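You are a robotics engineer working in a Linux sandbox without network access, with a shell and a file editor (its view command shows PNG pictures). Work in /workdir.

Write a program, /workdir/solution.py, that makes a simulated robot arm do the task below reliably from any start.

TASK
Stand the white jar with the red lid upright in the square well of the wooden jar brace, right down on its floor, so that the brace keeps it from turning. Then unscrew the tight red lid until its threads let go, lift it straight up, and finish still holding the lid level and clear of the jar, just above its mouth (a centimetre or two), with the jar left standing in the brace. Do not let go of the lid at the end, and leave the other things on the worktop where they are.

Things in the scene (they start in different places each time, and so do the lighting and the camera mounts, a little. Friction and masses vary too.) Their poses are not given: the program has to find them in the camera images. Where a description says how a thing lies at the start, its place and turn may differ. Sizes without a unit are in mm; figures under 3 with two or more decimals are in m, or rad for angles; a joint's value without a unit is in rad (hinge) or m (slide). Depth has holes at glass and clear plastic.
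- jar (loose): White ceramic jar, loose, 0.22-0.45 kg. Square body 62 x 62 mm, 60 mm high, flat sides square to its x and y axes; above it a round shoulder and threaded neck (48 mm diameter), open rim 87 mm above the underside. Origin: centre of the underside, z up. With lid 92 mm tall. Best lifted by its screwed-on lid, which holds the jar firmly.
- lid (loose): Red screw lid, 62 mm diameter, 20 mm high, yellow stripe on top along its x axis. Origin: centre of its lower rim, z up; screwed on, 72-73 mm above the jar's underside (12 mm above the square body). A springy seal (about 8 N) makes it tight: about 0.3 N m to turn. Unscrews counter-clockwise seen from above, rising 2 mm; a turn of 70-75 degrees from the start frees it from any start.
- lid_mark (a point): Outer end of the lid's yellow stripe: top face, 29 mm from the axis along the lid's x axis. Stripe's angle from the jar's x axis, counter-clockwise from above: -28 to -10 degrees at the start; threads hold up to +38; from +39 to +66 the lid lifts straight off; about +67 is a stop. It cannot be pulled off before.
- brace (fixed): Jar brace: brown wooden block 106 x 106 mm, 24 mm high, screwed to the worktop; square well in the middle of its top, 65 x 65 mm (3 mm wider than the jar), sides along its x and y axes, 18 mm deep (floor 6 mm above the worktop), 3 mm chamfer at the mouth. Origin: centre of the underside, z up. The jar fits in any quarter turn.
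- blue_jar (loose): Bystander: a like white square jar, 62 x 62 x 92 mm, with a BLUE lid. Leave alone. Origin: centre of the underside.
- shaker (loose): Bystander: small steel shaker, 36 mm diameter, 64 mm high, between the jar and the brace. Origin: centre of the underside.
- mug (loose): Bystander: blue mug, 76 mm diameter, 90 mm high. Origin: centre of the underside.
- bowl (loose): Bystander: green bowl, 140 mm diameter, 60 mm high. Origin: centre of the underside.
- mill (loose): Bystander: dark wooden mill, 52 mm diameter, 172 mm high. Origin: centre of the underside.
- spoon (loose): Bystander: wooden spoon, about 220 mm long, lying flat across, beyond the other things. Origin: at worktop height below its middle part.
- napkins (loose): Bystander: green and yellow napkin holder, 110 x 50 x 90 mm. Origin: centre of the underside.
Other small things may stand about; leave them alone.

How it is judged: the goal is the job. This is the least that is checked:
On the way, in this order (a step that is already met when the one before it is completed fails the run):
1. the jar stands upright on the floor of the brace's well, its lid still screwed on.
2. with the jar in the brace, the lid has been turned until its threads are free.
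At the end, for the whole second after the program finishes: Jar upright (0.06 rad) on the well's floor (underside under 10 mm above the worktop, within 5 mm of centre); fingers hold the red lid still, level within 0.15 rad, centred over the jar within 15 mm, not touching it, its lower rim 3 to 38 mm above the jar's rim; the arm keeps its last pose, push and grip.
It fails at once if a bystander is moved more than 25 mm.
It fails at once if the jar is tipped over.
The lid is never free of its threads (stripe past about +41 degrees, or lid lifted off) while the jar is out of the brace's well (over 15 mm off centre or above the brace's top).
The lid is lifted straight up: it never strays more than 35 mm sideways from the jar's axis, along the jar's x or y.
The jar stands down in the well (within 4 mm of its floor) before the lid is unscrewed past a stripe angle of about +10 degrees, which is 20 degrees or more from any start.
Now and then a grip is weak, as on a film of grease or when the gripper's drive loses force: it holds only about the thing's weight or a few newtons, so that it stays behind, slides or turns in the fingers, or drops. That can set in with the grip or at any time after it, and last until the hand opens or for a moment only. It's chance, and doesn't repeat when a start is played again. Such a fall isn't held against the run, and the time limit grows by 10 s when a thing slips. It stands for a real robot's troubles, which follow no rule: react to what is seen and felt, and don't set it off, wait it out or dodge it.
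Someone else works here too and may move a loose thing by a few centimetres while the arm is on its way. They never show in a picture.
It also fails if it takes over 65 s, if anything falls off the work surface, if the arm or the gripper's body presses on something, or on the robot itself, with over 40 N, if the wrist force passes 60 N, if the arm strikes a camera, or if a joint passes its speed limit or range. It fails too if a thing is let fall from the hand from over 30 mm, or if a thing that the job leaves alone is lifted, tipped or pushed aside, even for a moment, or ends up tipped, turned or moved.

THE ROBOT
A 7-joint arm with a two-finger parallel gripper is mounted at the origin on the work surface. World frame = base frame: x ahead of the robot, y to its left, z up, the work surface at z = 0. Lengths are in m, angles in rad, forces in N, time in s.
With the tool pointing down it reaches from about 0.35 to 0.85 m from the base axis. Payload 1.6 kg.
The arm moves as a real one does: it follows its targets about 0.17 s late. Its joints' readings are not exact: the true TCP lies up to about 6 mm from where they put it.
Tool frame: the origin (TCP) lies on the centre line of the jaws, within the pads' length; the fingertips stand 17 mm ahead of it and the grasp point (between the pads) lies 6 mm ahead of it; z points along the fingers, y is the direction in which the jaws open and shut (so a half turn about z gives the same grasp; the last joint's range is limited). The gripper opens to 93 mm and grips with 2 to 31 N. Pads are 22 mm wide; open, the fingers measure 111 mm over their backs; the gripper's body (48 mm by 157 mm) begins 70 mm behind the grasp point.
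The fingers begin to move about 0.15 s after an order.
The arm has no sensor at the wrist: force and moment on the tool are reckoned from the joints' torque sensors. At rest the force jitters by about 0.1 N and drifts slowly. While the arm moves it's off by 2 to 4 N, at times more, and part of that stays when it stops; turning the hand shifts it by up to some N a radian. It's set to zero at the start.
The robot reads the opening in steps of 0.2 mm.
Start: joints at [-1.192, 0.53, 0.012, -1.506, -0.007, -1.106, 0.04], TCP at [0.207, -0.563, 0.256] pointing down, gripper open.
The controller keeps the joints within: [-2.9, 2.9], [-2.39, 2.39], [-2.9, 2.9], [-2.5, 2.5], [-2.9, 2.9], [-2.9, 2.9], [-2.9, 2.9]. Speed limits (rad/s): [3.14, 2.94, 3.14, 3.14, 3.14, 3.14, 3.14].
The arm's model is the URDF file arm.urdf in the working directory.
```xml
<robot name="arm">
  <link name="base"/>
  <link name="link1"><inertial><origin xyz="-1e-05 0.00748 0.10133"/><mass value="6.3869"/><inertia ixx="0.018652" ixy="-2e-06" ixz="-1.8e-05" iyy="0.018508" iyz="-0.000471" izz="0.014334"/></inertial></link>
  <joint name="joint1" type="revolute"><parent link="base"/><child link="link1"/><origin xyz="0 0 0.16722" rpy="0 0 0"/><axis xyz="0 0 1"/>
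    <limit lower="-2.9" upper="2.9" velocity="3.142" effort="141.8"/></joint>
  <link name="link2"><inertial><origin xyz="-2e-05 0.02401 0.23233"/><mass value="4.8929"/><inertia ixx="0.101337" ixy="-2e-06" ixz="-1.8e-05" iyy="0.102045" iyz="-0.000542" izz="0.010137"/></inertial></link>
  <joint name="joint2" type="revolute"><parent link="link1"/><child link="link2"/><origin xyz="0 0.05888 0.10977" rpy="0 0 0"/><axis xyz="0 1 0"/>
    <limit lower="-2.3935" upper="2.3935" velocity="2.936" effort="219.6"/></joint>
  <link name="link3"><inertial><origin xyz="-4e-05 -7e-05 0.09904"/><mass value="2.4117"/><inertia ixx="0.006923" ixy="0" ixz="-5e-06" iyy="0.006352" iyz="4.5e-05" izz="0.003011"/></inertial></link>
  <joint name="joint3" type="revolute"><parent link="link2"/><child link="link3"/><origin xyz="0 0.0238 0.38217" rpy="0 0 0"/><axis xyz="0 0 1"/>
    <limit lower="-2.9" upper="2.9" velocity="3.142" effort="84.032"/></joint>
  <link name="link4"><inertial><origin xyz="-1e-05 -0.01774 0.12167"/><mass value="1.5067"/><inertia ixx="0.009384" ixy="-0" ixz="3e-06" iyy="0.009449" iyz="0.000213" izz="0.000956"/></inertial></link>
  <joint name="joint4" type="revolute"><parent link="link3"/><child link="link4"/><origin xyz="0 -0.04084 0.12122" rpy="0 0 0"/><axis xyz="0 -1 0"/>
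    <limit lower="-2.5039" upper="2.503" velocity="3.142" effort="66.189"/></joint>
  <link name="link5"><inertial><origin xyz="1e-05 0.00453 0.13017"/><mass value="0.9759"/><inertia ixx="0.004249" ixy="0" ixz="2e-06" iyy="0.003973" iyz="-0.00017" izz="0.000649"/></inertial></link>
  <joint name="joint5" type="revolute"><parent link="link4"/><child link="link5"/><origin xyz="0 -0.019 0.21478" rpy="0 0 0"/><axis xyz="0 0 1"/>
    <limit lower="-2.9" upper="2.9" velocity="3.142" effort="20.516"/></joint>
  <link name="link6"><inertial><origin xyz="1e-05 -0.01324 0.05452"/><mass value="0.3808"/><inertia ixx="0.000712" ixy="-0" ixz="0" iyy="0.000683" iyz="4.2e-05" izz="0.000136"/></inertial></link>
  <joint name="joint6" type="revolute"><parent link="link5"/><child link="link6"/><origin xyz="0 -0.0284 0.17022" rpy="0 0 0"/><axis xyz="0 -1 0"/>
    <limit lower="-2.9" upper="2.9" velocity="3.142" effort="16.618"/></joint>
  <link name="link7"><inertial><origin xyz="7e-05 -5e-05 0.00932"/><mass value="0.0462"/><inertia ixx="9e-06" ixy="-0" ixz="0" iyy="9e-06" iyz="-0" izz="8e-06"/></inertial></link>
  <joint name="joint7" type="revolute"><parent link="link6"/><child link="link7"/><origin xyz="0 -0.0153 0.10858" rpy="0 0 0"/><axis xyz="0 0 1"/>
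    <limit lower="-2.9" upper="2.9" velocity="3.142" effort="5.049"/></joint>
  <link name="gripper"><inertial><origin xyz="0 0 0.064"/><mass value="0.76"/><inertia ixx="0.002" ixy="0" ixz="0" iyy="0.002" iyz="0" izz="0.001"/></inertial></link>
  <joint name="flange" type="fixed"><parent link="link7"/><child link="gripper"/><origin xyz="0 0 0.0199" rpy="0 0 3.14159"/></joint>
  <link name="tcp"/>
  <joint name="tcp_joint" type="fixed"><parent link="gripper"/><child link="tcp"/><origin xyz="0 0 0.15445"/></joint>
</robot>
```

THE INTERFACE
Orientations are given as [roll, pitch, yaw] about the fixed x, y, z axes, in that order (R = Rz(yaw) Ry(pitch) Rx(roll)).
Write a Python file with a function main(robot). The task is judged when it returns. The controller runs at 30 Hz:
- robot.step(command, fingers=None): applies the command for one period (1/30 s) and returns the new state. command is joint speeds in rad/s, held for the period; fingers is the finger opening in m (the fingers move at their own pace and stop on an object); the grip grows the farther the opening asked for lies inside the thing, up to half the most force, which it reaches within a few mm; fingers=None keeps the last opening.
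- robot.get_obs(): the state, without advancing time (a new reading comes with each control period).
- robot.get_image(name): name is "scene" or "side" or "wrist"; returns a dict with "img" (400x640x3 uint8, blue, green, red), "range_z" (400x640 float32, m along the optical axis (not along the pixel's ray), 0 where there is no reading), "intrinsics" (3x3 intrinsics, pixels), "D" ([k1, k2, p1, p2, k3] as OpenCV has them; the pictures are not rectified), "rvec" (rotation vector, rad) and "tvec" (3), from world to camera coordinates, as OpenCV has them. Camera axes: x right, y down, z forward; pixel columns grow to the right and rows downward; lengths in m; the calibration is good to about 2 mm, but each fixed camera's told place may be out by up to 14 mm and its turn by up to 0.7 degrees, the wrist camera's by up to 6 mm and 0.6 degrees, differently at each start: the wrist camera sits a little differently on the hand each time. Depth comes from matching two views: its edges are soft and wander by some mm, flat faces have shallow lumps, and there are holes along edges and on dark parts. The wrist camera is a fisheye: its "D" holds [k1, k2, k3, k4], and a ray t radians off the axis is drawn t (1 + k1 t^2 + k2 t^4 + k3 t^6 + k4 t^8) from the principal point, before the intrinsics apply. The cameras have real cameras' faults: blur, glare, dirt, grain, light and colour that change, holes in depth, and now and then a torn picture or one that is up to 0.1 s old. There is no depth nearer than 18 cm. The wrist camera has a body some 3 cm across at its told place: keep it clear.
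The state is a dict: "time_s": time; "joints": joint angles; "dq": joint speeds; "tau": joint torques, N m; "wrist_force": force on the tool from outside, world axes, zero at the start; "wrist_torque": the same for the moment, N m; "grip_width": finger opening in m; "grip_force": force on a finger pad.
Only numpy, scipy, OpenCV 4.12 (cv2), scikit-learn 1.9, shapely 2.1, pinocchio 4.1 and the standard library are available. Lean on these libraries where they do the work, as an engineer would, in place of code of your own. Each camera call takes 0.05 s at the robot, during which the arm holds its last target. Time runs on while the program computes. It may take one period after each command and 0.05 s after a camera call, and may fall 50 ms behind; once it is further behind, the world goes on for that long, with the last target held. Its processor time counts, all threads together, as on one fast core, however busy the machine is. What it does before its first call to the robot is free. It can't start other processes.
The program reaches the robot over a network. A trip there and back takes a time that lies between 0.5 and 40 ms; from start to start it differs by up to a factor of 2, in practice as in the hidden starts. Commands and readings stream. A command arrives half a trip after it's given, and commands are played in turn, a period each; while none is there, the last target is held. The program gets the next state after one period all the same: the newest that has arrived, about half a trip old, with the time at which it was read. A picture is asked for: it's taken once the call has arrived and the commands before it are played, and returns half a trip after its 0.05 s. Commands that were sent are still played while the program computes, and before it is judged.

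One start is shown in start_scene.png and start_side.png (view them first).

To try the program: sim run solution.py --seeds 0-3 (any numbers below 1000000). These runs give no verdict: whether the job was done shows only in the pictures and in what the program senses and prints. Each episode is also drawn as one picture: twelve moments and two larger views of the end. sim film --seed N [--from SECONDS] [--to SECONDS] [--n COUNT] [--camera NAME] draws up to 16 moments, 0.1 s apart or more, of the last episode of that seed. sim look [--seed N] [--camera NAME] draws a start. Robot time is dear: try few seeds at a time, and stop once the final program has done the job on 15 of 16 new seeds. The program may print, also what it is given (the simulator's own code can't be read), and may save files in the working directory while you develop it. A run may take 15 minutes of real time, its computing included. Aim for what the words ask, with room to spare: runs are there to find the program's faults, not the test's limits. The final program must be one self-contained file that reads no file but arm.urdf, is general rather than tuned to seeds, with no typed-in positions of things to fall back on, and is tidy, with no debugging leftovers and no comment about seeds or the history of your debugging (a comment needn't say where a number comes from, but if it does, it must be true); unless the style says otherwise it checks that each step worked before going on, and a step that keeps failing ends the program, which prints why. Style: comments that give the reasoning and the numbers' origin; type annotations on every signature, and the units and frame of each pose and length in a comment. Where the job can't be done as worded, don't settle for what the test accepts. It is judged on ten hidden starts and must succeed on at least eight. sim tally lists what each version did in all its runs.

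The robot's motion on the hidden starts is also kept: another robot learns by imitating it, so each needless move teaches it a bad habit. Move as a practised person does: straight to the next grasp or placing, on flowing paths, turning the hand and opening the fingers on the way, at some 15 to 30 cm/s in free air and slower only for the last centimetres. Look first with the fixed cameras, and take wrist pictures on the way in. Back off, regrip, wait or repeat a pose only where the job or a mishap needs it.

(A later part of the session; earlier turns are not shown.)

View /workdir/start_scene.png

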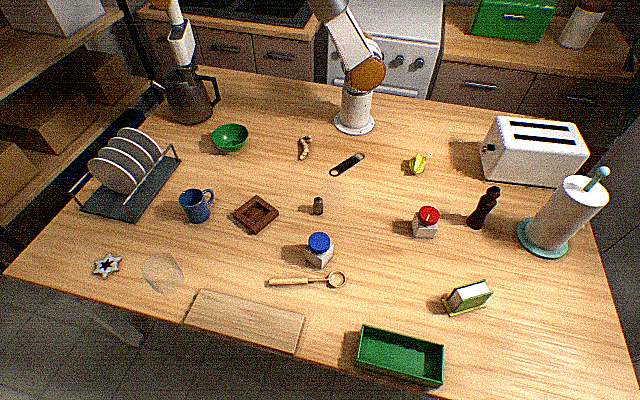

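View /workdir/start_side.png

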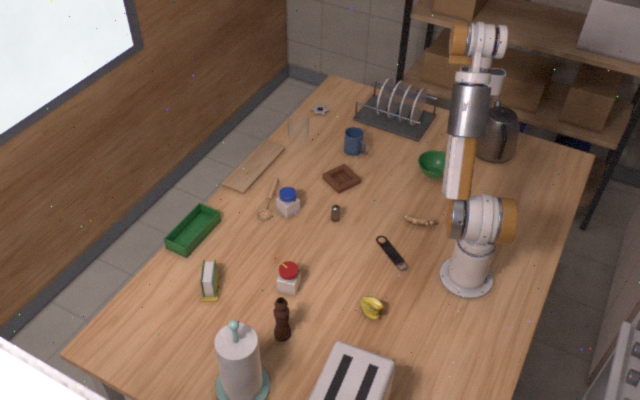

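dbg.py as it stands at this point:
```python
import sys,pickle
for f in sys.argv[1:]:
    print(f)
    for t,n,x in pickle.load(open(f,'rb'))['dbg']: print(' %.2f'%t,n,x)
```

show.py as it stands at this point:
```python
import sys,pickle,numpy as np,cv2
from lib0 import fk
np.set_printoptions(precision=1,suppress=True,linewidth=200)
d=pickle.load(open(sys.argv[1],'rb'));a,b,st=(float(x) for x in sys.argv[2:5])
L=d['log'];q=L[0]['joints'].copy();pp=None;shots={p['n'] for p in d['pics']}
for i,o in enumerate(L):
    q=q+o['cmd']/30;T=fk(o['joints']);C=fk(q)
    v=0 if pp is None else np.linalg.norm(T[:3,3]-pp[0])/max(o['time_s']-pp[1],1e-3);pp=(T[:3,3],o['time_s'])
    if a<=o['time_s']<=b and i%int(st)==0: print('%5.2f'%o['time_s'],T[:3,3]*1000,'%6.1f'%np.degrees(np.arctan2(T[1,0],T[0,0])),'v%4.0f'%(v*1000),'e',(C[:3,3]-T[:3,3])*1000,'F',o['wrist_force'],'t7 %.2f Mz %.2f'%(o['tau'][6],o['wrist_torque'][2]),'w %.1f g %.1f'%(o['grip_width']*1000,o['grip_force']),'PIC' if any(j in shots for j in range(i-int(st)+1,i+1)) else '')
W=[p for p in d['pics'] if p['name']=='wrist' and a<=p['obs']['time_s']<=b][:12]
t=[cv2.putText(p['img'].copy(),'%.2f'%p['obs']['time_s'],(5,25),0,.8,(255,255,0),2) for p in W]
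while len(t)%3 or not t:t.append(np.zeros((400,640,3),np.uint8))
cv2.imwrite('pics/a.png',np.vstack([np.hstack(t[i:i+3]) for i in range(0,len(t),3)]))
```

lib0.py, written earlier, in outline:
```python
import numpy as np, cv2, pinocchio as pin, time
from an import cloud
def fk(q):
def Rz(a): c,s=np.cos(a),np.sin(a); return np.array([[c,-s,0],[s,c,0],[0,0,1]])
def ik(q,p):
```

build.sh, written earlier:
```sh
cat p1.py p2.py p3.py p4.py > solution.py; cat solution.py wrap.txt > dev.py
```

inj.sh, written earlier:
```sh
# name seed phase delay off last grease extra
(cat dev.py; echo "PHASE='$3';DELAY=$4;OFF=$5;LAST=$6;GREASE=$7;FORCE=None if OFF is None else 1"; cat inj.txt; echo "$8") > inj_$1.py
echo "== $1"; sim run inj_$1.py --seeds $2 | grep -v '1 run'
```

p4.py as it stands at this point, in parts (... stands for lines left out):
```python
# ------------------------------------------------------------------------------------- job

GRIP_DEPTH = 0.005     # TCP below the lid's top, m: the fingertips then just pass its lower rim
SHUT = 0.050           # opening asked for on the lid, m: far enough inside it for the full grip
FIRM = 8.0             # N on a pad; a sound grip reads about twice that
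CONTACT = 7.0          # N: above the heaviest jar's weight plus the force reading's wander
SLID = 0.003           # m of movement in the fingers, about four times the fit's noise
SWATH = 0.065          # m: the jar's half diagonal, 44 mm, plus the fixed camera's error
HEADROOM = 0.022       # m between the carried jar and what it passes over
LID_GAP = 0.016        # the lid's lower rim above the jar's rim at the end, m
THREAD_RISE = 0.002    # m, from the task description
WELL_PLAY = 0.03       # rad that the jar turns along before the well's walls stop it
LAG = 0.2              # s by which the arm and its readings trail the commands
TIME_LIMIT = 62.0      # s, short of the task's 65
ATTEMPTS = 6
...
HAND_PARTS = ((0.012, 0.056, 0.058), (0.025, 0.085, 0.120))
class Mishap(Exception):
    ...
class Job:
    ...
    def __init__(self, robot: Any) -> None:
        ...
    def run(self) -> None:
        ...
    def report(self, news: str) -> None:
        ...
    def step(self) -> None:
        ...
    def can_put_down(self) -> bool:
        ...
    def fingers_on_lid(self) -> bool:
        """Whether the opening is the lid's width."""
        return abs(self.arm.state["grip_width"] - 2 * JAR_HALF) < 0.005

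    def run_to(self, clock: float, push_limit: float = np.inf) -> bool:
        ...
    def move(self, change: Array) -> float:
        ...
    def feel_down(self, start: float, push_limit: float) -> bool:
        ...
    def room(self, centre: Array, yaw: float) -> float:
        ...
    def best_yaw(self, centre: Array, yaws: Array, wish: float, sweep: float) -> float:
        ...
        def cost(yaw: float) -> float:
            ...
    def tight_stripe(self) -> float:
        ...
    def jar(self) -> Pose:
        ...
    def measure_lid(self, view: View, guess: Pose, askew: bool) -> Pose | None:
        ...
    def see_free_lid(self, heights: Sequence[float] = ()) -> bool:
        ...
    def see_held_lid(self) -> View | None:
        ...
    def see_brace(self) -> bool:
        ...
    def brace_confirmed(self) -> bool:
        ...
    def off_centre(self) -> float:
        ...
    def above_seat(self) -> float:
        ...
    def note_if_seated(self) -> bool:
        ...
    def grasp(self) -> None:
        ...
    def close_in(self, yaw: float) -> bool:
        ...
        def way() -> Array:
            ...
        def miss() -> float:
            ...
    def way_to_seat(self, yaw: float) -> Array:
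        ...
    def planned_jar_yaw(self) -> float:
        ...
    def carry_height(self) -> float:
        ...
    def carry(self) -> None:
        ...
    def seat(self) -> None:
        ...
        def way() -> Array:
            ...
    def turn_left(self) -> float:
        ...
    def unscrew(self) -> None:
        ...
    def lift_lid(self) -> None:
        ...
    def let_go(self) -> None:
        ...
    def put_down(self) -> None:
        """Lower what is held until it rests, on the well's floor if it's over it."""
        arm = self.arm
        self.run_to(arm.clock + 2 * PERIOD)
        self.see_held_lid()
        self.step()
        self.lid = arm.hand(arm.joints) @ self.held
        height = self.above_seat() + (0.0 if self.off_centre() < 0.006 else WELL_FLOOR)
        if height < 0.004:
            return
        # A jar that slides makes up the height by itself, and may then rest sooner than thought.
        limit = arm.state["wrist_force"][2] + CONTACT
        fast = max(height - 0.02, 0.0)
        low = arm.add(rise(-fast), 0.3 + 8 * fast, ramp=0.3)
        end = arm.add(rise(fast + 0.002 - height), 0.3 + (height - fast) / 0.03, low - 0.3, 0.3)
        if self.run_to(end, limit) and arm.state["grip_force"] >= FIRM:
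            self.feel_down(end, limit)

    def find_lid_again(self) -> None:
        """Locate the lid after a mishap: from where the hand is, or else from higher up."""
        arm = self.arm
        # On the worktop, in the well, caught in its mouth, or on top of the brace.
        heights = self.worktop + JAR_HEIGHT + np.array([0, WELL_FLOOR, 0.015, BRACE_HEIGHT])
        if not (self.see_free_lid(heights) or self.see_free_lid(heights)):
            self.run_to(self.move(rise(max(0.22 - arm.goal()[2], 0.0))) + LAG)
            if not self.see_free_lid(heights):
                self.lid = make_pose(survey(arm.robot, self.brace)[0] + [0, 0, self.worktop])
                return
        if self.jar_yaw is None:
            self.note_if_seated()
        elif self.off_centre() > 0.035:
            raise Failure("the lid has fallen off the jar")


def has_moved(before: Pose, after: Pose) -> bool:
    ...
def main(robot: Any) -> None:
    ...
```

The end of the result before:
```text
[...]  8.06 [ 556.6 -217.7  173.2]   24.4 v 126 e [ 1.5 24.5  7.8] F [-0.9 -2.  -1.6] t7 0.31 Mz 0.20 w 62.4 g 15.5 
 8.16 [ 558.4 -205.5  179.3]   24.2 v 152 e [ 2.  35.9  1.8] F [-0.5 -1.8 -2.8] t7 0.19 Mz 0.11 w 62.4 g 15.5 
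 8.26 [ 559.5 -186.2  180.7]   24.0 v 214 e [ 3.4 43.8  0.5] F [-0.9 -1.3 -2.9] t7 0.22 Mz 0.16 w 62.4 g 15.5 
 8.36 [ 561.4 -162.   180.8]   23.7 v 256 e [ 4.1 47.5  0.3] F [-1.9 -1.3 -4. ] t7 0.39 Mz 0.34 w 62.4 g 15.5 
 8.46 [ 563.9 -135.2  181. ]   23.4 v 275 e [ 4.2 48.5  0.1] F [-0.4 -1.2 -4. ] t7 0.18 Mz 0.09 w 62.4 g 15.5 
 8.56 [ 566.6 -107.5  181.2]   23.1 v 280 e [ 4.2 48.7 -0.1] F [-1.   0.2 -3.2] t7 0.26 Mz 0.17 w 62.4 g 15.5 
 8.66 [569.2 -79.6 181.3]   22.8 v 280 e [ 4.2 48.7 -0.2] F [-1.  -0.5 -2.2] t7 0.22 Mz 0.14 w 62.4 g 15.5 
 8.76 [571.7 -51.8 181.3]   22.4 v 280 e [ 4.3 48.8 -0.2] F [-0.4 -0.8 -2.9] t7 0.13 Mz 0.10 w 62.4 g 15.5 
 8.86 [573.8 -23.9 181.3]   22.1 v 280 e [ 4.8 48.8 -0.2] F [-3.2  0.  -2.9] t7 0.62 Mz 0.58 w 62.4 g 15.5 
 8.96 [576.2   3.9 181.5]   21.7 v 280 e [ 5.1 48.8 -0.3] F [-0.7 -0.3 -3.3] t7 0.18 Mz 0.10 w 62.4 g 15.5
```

```bash
cd /workdir; python3 - <<'E'
s=open('p4.py').read()
i=s.index("        if height < 0.004:");j=s.index("    def find_lid_again")
s=s[:i]+'''        if height < 0.002:
            return
        # The last stretch is slow: a jar that has slid further rests sooner than thought.
        fast = max(height - 0.02, 0.0)
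        low = arm.add(rise(-fast), 0.3 + 8 * fast, ramp=0.3) if fast else arm.clock + 0.3
        end = arm.add(rise(fast - height), 0.3 + (height - fast) / 0.03, low - 0.3, ramp=0.3)
        self.run_to(end, arm.state["wrist_force"][2] + CONTACT)

'''+s[j:]
open('p4.py','w').write(s)
E
sh build.sh; sh inj.sh B 12 carry 0 0.0009 99 1 > o1 & sh inj.sh C 13 carry 1.3 0.0006 99 0 >o2 & sh inj.sh D 14 unscrew 0.5 0.0012 99 1 >o3 & sh inj.sh E 15 lift_lid 0.55 0.006 0.25 1 >o4; wait; cat o1 o2 o3 o4
```

```text
== B
seed 12: ran (17.02 s, 0.55 s of it while the program computed)
  peaks (forces smoothed over 0.04 s; joint_speed as a share of its limit): {'wrist_N': 7.46, 'joint_speed': 0.32}
  printed:
      4.7 s: gripped the lid
    inject 4.6917
      5.2 s: the jar does not come along with the fingers; taking a new grip
      7.3 s: gripped the lid
     12.4 s: the jar stands in the well, 0.5 mm off centre and -0.2 mm from its floor
     14.5 s: the threads are free, with the stripe at +52 degrees
     15.7 s: done: the lid is held 16 mm above the jar's rim, 0.3 mm off centre
    data/r14919201.pkl
seed 12 drawn, picture: /workdir/pics/film_26_12.png
== C
seed 13: ran (9.9 s, 0.15 s of it while the program computed)
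  peaks (forces smoothed over 0.04 s; joint_speed as a share of its limit): {'wrist_N': 4.52, 'joint_speed': 0.3}
  printed:
      5.0 s: gripped the lid
    inject 6.2667
    Stopped: the wrist camera does not show the brace.
    data/r14910008.pkl
seed 13 drawn, picture: /workdir/pics/film_27_13.png
== D
seed 14: ran (17.76 s, 0.45 s of it while the program computed)
  peaks (forces smoothed over 0.04 s; joint_speed as a share of its limit): {'wrist_N': 7.92, 'joint_speed': 0.32}
  printed:
      5.0 s: gripped the lid
     10.0 s: the jar stands in the well, 0.7 mm off centre and +0.3 mm from its floor
    inject 10.5333
     12.0 s: the lid has not turned with the fingers; taking a new grip
     13.6 s: gripped the lid
     15.3 s: the threads are free, with the stripe at +52 degrees
     16.4 s: done: the lid is held 16 mm above the jar's rim, 0.4 mm off centre
    data/r14924979.pkl
seed 14 drawn, picture: /workdir/pics/film_29_14.png
== E
seed 15: ran (18.86 s, 0.29 s of it while the program computed)
  peaks (forces smoothed over 0.04 s; joint_speed as a share of its limit): {'wrist_N': 6.84, 'joint_speed': 0.33}
  printed:
      6.4 s: gripped the lid
     12.0 s: the jar stands in the well, 0.2 mm off centre and -0.1 mm from its floor
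     14.0 s: the threads are free, with the stripe at +52 degrees
    inject 14.5333
     14.8 s: the lid has slipped out of the fingers; taking a new grip
     16.4 s: gripped the lid
     16.4 s: the threads are free, with the stripe at +55 degrees
     17.6 s: done: the lid is held 15 mm above the jar's rim, 1.1 mm off centre
    data/r14924057.pkl
seed 15 drawn, picture: /workdir/pics/film_28_15.png
```

```bash
cd /workdir; python3 dbg.py data/r14910008.pkl | tail -48| cut -c1-120; python3 show.py data/r14910008.pkl 6 9 3| cut -c1-150
```

View /workdir/pics/a.png

View /workdir/pics/film_28_15.png

```text
 6.80 fit_lid None
 6.80 fit_lid None
 6.80 fit_lid None
 6.80 fit_lid None
 6.80 fit_lid None
 6.80 fit_lid None
 6.80 fit_lid None
 6.80 fit_askew None
 7.09 fit_lid None
 7.09 fit_lid None
 7.09 fit_lid None
 7.09 fit_lid None
 7.09 fit_lid None
 7.09 fit_lid None
 7.09 fit_lid None
 7.09 fit_askew None
 7.39 fit_lid None
 7.39 fit_lid None
 7.39 fit_lid None
 7.39 fit_lid None
 7.39 fit_lid None
 7.39 fit_lid None
 7.39 fit_lid None
 7.39 fit_askew None
 7.69 fit_lid None
 7.69 fit_lid None
 7.69 fit_lid None
 7.69 fit_lid None
 7.69 fit_lid None
 7.69 fit_lid None
 7.69 fit_lid None
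 7.69 fit_askew None
 7.98 fit_lid None
 7.98 fit_lid None
 7.98 fit_lid None
 7.98 fit_lid None
 7.98 fit_lid None
 7.98 fit_lid None
 7.98 fit_lid None
 7.98 fit_askew None
 8.28 fit_lid None
 8.28 fit_lid None
 8.28 fit_lid None
 8.28 fit_lid None
 8.28 fit_lid None
 8.28 fit_lid None
 8.28 fit_lid None
 8.28 fit_askew None
 6.03 [531.9 -66.2 175.1]  -11.1 v 164 e [-2.1 38.9  0.9] F [ 2.4 -1.  -2.4] t7 0.10 Mz 0.02 w 61.5 g 15.5 
 6.13 [531.8 -46.1 176.8]  -12.8 v 222 e [-2.6 46.4 -0.7] F [ 1.6 -0.4 -3.3] t7 0.03 Mz -0.06 w 61.5 g 15.5 
 6.23 [530.7 -21.1 176.9]  -14.9 v 262 e [-2.2 49.4 -0.9] F [ 1.6 -0.5 -1.7] t7 0.02 Mz -0.03 w 61.5 g 15.5 
 6.33 [529.9   6.2 177. ]  -17.1 v 276 e [-2.1 50.2 -0.9] F [ 2.4 -0.6 -2.9] t7 -0.03 Mz -0.06 w 61.5 g 15.5 
 6.43 [528.9  34.  177. ]  -19.5 v 279 e [-1.8 50.3 -0.9] F [ 2.1 -0.  -2.2] t7 -0.03 Mz -0.08 w 61.5 g 15.5 
 6.53 [528.2  62.  177.4]  -21.8 v 281 e [-1.8 50.3 -1.4] F [ 2.7 -1.9  0.1] t7 0.17 Mz 0.09 w 62.0 g 0.0 
 6.63 [528.  90. 178.]  -24.2 v 280 e [-2.3 48.1 -2. ] F [ 1.3 -0.6 -0.8] t7 0.09 Mz 0.02 w 62.2 g 0.0 
 6.73 [527.3 117.2 178. ]  -26.5 v 266 e [-2.1 41.8 -2. ] F [ 0.8 -0.7 -0.6] t7 0.15 Mz 0.07 w 62.2 g 0.0 
 6.96 [525.9 162.3 177.5]  -30.0 v 179 e [-1.1 10.7 -1.5] F [1.2 0.6 0.2] t7 0.01 Mz -0.06 w 62.2 g 0.0 PIC
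 7.06 [525.3 168.3 177.2]  -30.8 v  50 e [-0.6 11.6 -1.2] F [ 2.6 -1.1  1.1] t7 -0.01 Mz -0.08 w 62.2 g 0.0 
 7.29 [525.  179.2 176.5]  -31.8 v  22 e [-0.4  2.7 -0.4] F [ 2.5 -1.1  0.7] t7 -0.01 Mz -0.07 w 62.2 g 0.0 PIC
 7.39 [524.8 180.3 176.2]  -32.0 v  10 e [-0.1  1.7 -0.1] F [ 2.4 -1.1  0.8] t7 -0.01 Mz -0.06 w 62.2 g 0.0 
 7.62 [524.8 181.5 176.2]  -32.1 v   3 e [-0.1  0.5 -0.1] F [ 2.7 -1.   0.9] t7 -0.01 Mz -0.07 w 62.2 g 0.0 PIC
 7.85 [524.7 181.8 176.1]  -32.0 v   1 e [-0.   0.2 -0. ] F [ 2.6 -1.   0.8] t7 0.00 Mz -0.10 w 62.2 g 0.0 PIC
 7.95 [524.7 181.8 176.1]  -32.0 v   1 e [-0.   0.1 -0. ] F [ 2.9 -0.8  0.7] t7 -0.02 Mz -0.10 w 62.2 g 0.0 
 8.18 [524.7 181.9 176. ]  -32.0 v   0 e [-0.   0.1 -0. ] F [ 2.5 -0.9  0.9] t7 -0.04 Mz -0.09 w 62.2 g 0.0 PIC
 8.28 [524.7 181.9 176. ]  -32.0 v   0 e [-0.   0.1 -0. ] F [ 2.5 -0.9  0.9] t7 -0.02 Mz -0.09 w 62.2 g 0.0 
 8.52 [524.7 181.9 176. ]  -32.0 v   0 e [-0.   0.1 -0. ] F [ 2.7 -0.8  0.9] t7 -0.06 Mz -0.10 w 62.2 g 0.0 PIC
```

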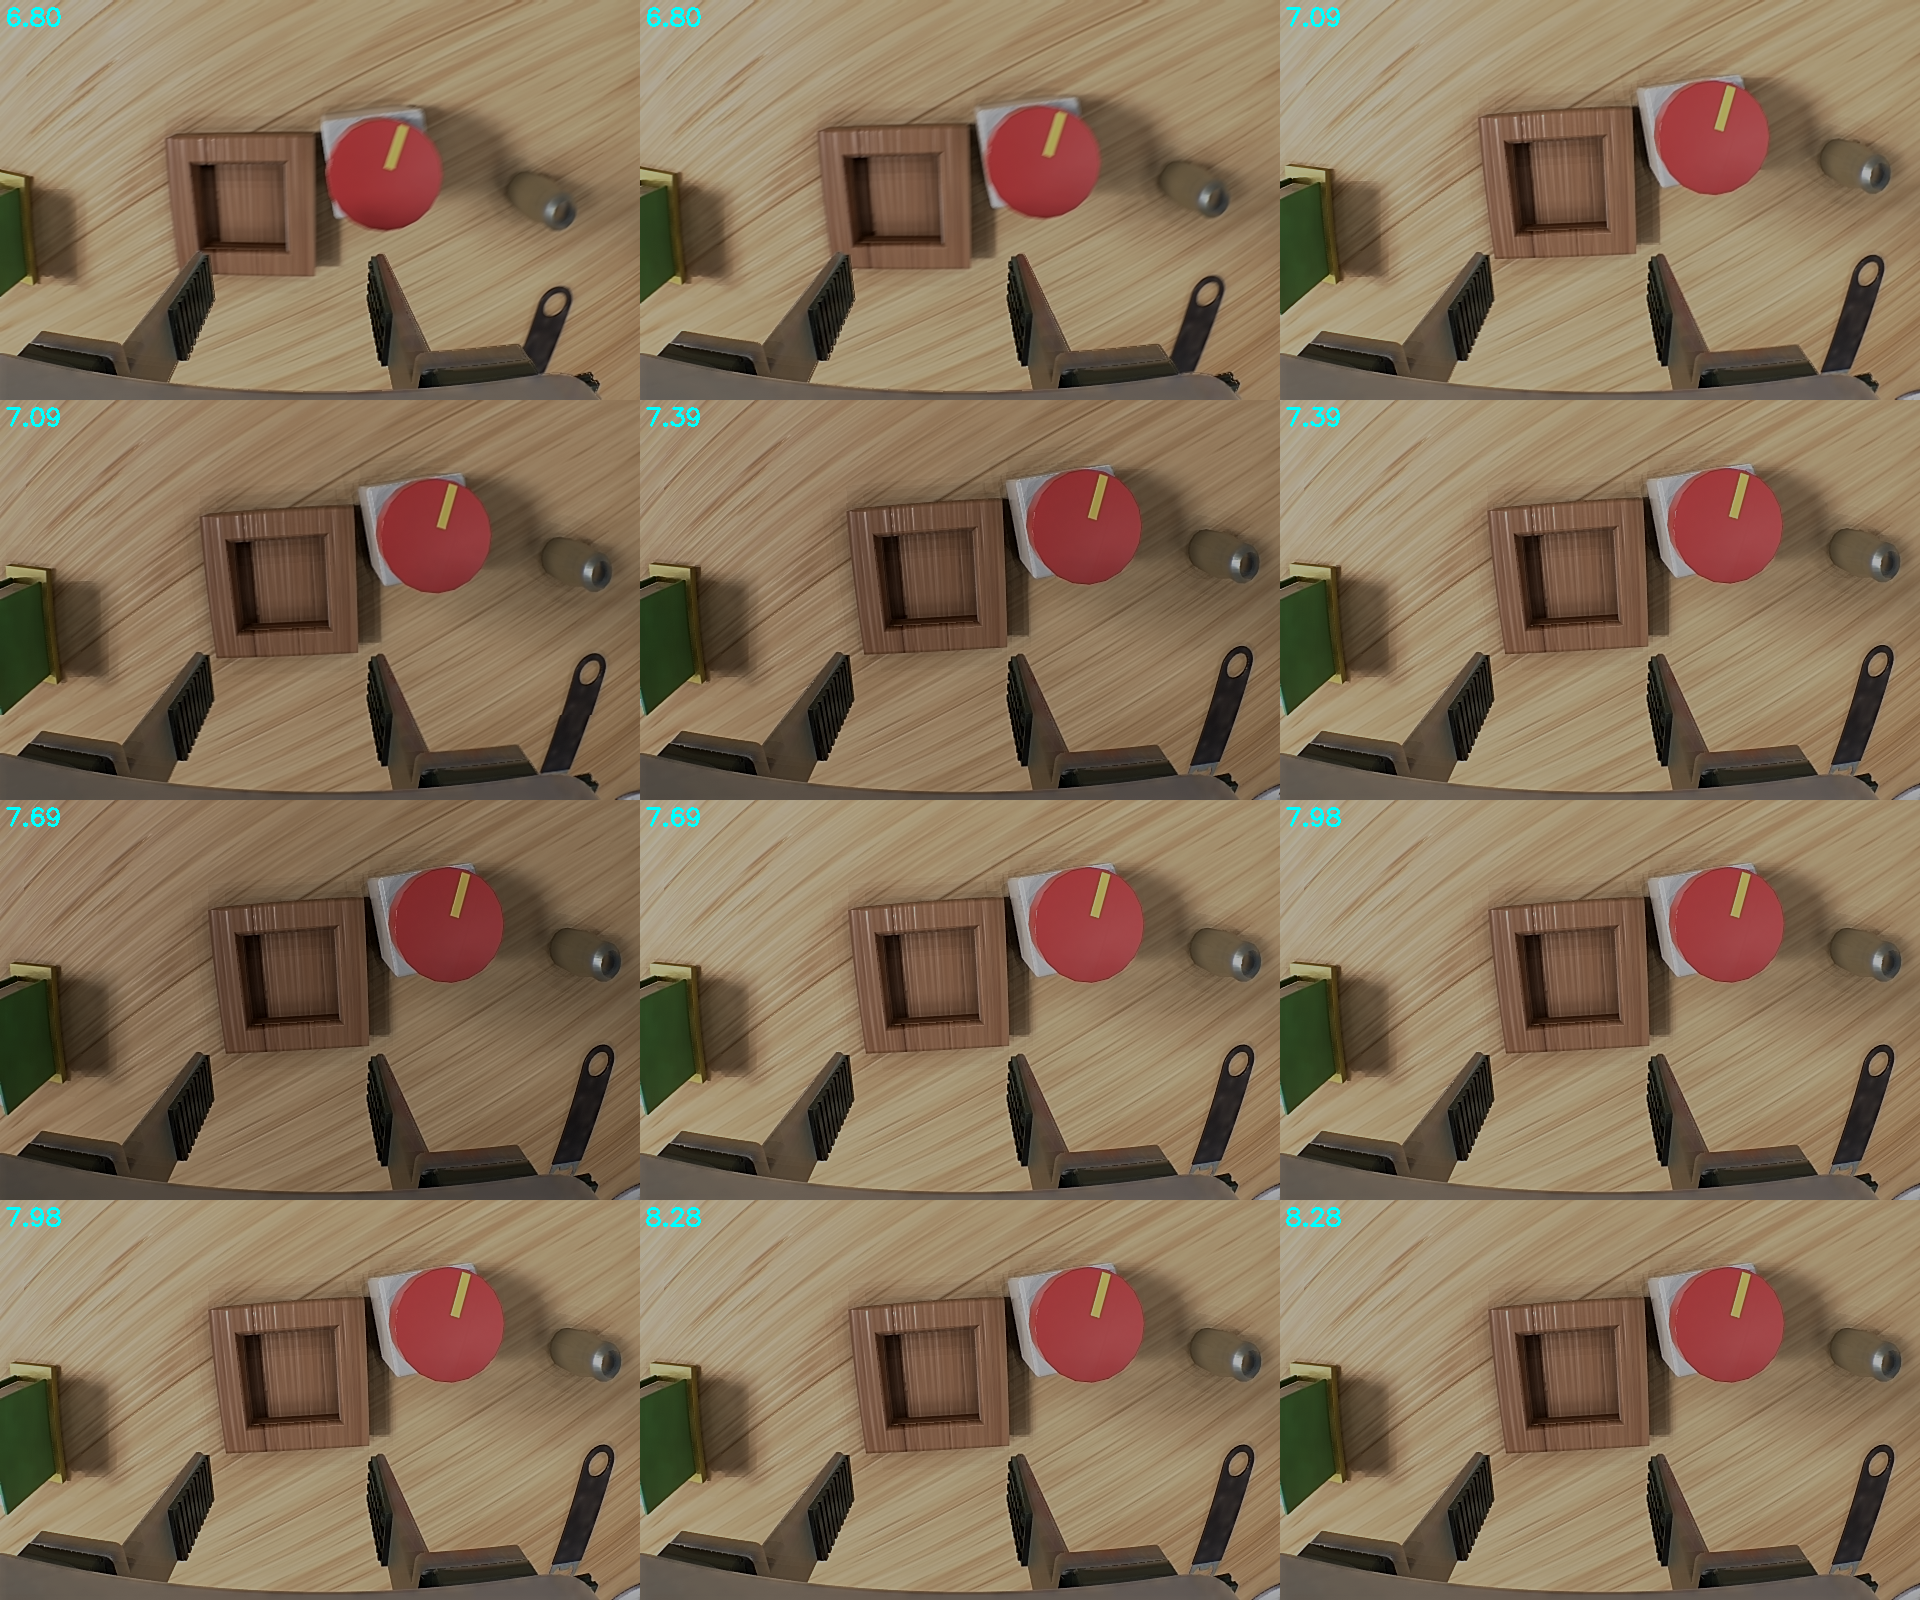

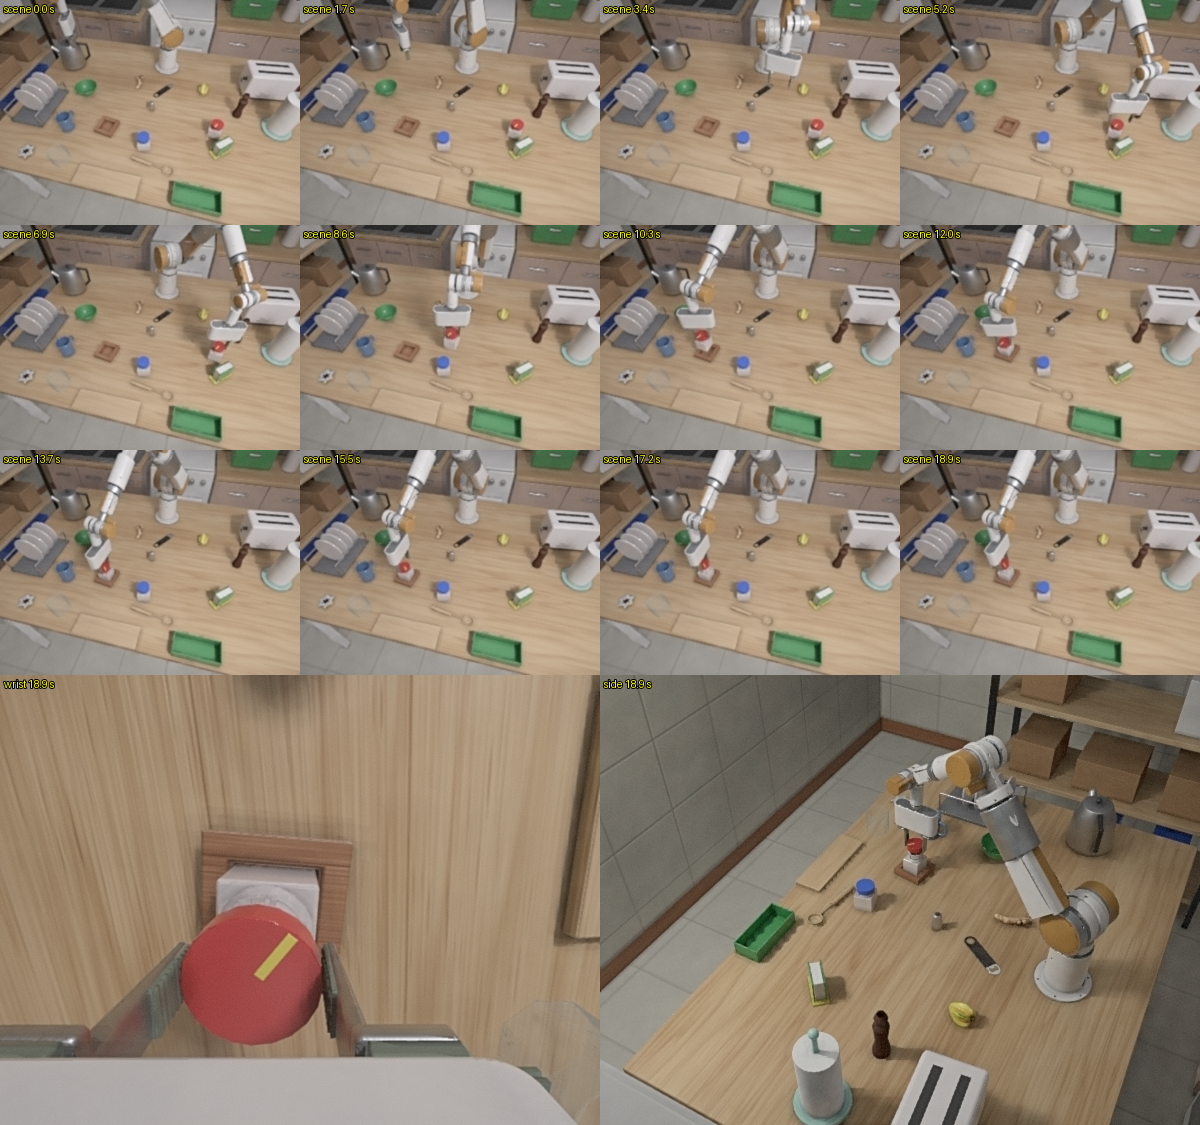

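```bash
cd /workdir; python3 - <<'E'
s=open('p4.py').read()
s=s.replace('''        """Whether the opening is the lid's width."""
        return abs(self.arm.state["grip_width"] - 2 * JAR_HALF) < 0.005''','''        """Whether the opening is the lid's width, with some force if the jar hangs from it."""
        state = self.arm.state
        return (abs(state["grip_width"] - 2 * JAR_HALF) < 0.005
                and (self.jar_yaw is not None or state["grip_force"] > 0.5))''')
s=s.replace("SWATH = 0.065          # m: the jar's half diagonal, 44 mm, plus the fixed camera's error","SWATH = 0.075          # m: the jar's half diagonal (44 mm), the fixed camera's error, and a bit")
open('p4.py','w').write(s)
E
sh build.sh
G='
_fb=fit_brace
def fit_brace(v,g):
    b=_fb(v,g)
    return None if b is None else nudge(b,np.array([.003,-.0025,0,0,0,0]))'
H='
_sv=survey
def survey(*a):
    l,b,t=_sv(*a); return l+[.035,-.04,0],b,t'
sh inj.sh C 13 carry 1.3 0.0006 99 0 >o1 & sh inj.sh F 16 seat 0.6 0.00045 99 0 >o2 & sh inj.sh G 17 seat 0 None 0 0 "$G" >o3 & sh inj.sh H 18 seat 0 None 0 0 "$H" >o4; wait; cat o1 o2 o3 o4
```

```text
== C
seed 13: ran (18.14 s, 0.62 s of it while the program computed)
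  peaks (forces smoothed over 0.04 s; joint_speed as a share of its limit): {'wrist_N': 6.81, 'joint_speed': 0.32}
  printed:
      5.0 s: gripped the lid
    inject 6.2583
      6.5 s: the lid has slipped out of the fingers; taking a new grip
      9.8 s: gripped the lid
     13.5 s: the jar stands in the well, 0.3 mm off centre and -0.1 mm from its floor
     15.6 s: the threads are free, with the stripe at +53 degrees
     16.8 s: done: the lid is held 16 mm above the jar's rim, 0.2 mm off centre
    data/r14998387.pkl
seed 13 drawn, picture: /workdir/pics/film_30_13.png
== F
seed 16: ran (16.3 s, 0.43 s of it while the program computed)
  peaks (forces smoothed over 0.04 s; joint_speed as a share of its limit): {'wrist_N': 6.56, 'joint_speed': 0.32}
  printed:
      4.3 s: gripped the lid
    inject 7.85
     10.1 s: the jar stands in the well, 0.4 mm off centre and +0.2 mm from its floor
     10.1 s: the grip has gone weak; taking a new grip
     11.7 s: gripped the lid
     13.8 s: the threads are free, with the stripe at +52 degrees
     15.0 s: done: the lid is held 16 mm above the jar's rim, 0.5 mm off centre
    data/r14998973.pkl
seed 16 drawn, picture: /workdir/pics/film_31_16.png
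== G
seed 17: ran (17.34 s, 0.56 s of it while the program computed)
  peaks (forces smoothed over 0.04 s; joint_speed as a share of its limit): {'wrist_N': 17.66, 'joint_speed': 0.32}
  printed:
      5.8 s: gripped the lid
      9.8 s: the jar catches 15 mm above the floor
     12.5 s: the jar stands in the well, 1.7 mm off centre and -1.2 mm from its floor
     14.7 s: the threads are free, with the stripe at +53 degrees
     16.0 s: done: the lid is held 16 mm above the jar's rim, 2.4 mm off centre
    data/r15000346.pkl
seed 17 drawn, picture: /workdir/pics/film_33_17.png
== H
seed 18: ran (17.3 s, 0.45 s of it while the program computed)
  peaks (forces smoothed over 0.04 s; joint_speed as a share of its limit): {'wrist_N': 7.43, 'joint_speed': 0.32}
  printed:
      5.1 s: gripped the lid
      5.3 s: the grip has gone weak; taking a new grip
      7.8 s: gripped the lid
     13.0 s: the jar stands in the well, 0.2 mm off centre and -0.6 mm from its floor
     14.8 s: the threads are free, with the stripe at +52 degrees
     16.0 s: done: the lid is held 16 mm above the jar's rim, 0.3 mm off centre
    data/r15005461.pkl
seed 18 drawn, picture: /workdir/pics/film_32_18.png
```

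```bash
cd /workdir; cat > t7.py <<'E'
exec(open('rep.py').read())
import glob
class R2:
    def __init__(s,d): s.d=d
    def get_image(s,n): return [p for p in s.d['pics'] if p['name']==n][0]
for f in sorted(glob.glob('data/r*.pkl'))[int(sys.argv[1]):]:
    d=pickle.load(open(f,'rb'))
    if 'dbg' not in d: continue
    l,b,t=survey(R2(d));L=[x[0] for _,n,x in d['dbg'] if n=='fit_lid' and x][:4];B=[x[0] for _,n,x in d['dbg'] if n=='fit_brace' and x][:3]
    print(f[5:],len([p for p in d['pics'] if p['name']!='wrist']),len(d['pics']),(l*1000)[:2],'lid',[str(np.array(x[:2])-l[:2]*1000) for x in L],'brace',[str(np.array(x[:2])-b[:2,3]*1000) for x in B],sum(x is None for _,n,x in d['dbg']))
E
OMP_NUM_THREADS=1 python3 t7.py 0 | tr -d "'" 
cat > plot.py <<'E'
import sys,pickle,numpy as np,cv2
from lib0 import fk
rows=[]
for f in sys.argv[1:]:
    L=pickle.load(open(f,'rb'))['log'];t=np.array([o['time_s'] for o in L]);T=np.array([fk(o['joints']) for o in L]);P=T[:,:3,3]
    k=np.r_[True,np.diff(t)>1e-3];t,P,T=t[k],P[k],T[k]
    v=np.linalg.norm(np.gradient(P,t,axis=0),axis=1);yaw=np.unwrap(np.arctan2(T[:,1,0],T[:,0,0]))
    I=np.full((330,1800,3),255,np.uint8)
    for s in range(18):cv2.line(I,(s*70,0),(s*70,330),(220,220,220))
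    for y,c in((v*1000,(0,0,255)),(P[:,2]*1000,(255,0,0)),(160+yaw*60,(0,160,0))): cv2.polylines(I,[np.c_[t*70,320-y].astype(np.int32)],False,c,1,cv2.LINE_AA)
    cv2.polylines(I,[np.c_[1550+P[:,1]*500,320-P[:,2]*1000].astype(np.int32)],False,(0,0,0),1,cv2.LINE_AA);rows.append(I)
cv2.imwrite('pics/a.png',np.vstack(rows))
E
python3 plot.py data/r14817567.pkl data/r14816484.pkl data/r14818072.pkl data/r15005461.pkl
```

View /workdir/pics/a.png

```text
r14345256.pkl 1 13 [ 454.21 -210.57] lid [[-6.31 -4.13], [-5.61 -4.13], [-6.51 -4.13], [-5.61 -4.13]] brace [[0.46 3.32], [-0.14  3.72], [2.86 2.72]] 0
r14345570.pkl 1 13 [480.07 266.97] lid [[ 3.33 -9.07], [ 3.53 -9.17], [ 3.93 -9.17], [ 4.13 -9.07]] brace [[11.79 -7.34], [11.99 -7.24], [12.39 -7.44]] 0
r14346144.pkl 1 13 [513.98 133.02] lid [[ 2.92 -0.32], [ 3.92 -0.62], [ 4.02 -0.62], [ 4.12 -0.62]] brace [[12.72  0.09], [12.52 -1.31], [12.82 -1.41]] 0
r14695166.pkl 1 8 [ 559.27 -249.09] lid [[-8.27  1.49], [-7.87  1.29], [-7.77  1.29], [-7.87  1.39]] brace [] 0
r14695425.pkl 1 8 [494.82 -53.91] lid [[  5.08 -12.39], [  5.98 -12.99], [  6.08 -13.09], [  6.08 -13.09]] brace [] 0
r14699459.pkl 1 13 [474.1  230.12] lid [[-9.7   4.58], [-9.5   4.58], [-9.4   4.68], [-9.1   4.78]] brace [[-2.69  1.38], [-2.89  1.28], [-2.79  1.38]] 0
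r14699632.pkl 1 13 [ 426.62 -131.29] lid [[-11.62  -2.61], [-11.02  -2.61], [-11.72  -2.61], [-10.62  -2.61]] brace [[-1.58  1.23], [-1.58  0.53], [-1.48  0.43]] 0
r14816484.pkl 1 13 [ 568.2  -196.38] lid [[  2.4  -10.72], [  3.3  -11.82], [  2.9  -11.42], [  3.   -11.42]] brace [[10.84 -7.04], [10.64 -7.74], [11.14 -7.84]] 0
r14816537.pkl 1 13 [613.26  70.03] lid [[ -4.26 -13.93], [ -3.56 -14.13], [ -3.56 -14.13], [ -3.46 -14.13]] brace [[  3.46 -10.95], [  3.46 -10.25], [  3.56 -10.55]] 0
r14817567.pkl 1 13 [505.91 198.7 ] lid [[-16.21   5.8 ], [-15.91   5.8 ], [-15.61   5.9 ], [-15.51   6.  ]] brace [[-11.05   7.54], [-11.15   7.34], [-11.15   7.34]] 0
r14818072.pkl 1 13 [592.28 170.97] lid [[4.42 9.53], [5.02 9.03], [5.02 8.93], [5.22 9.03]] brace [[ 7.89 14.09], [ 8.19 14.29], [ 8.29 13.79]] 0
r14871730.pkl 1 16 [ 562.7  -218.52] lid [[-8.2  -6.78], [-7.9  -6.98], [-7.6  -6.98], [-7.5  -6.78]] brace [[-4.86  3.37], [-4.66  2.97], [-4.56  2.97]] 1
r14910008.pkl 1 19 [527.59 -81.25] lid [[ 2.81 -7.35], [ 3.71 -7.85], [ 3.71 -7.95], [ 3.81 -7.95]] brace [] 48
r14919201.pkl 1 19 [ 562.7  -218.52] lid [[-8.2  -6.48], [-7.9  -7.08], [-7.7  -6.98], [-7.5  -6.78]] brace [[-4.76  3.47], [-4.76  2.97], [-4.56  2.87]] 1
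r14924057.pkl 1 15 [525.25 351.86] lid [[ 1.05 -2.86], [ 1.85 -2.86], [ 2.15 -2.96], [ 2.45 -2.86]] brace [[ 9.79 -3.07], [ 9.39 -2.67], [ 9.39 -2.67]] 0
r14924979.pkl 1 18 [ 583.88 -135.67] lid [[ -0.48 -14.43], [  0.02 -14.83], [  0.02 -14.93], [ -0.18 -14.83]] brace [[10.07 -8.78], [ 9.97 -8.88], [10.27 -9.38]] 0
r14998387.pkl 1 19 [527.59 -81.25] lid [[ 3.01 -7.55], [ 3.71 -7.95], [ 3.81 -7.95], [ 3.81 -7.95]] brace [[10.1   3.56], [10.9   2.56], [11.3   1.86]] 0
r14998973.pkl 1 16 [ 519.41 -343.79] lid [[-10.91 -18.61], [-10.21 -19.01], [-10.11 -19.11], [-10.21 -18.91]] brace [[ -2.61 -13.75], [ -2.81 -14.25], [ -2.71 -14.05]] 1
r15000346.pkl 1 16 [598.97 157.65] lid [[-6.57 -3.45], [-6.57 -3.35], [-6.27 -3.35], [-6.27 -3.35]] brace [[-5.04 -3.38], [-4.34 -2.68], [-4.24 -2.68]] 1
r15005461.pkl 1 16 [579.91 -66.43] lid [[ -9.01 -11.57], [ -8.41 -11.57], [ -7.71 -11.67], [ -7.81 -11.67]] brace [[-1.9  -7.91], [-1.7  -8.41], [-1.5  -8.31]] 0
```

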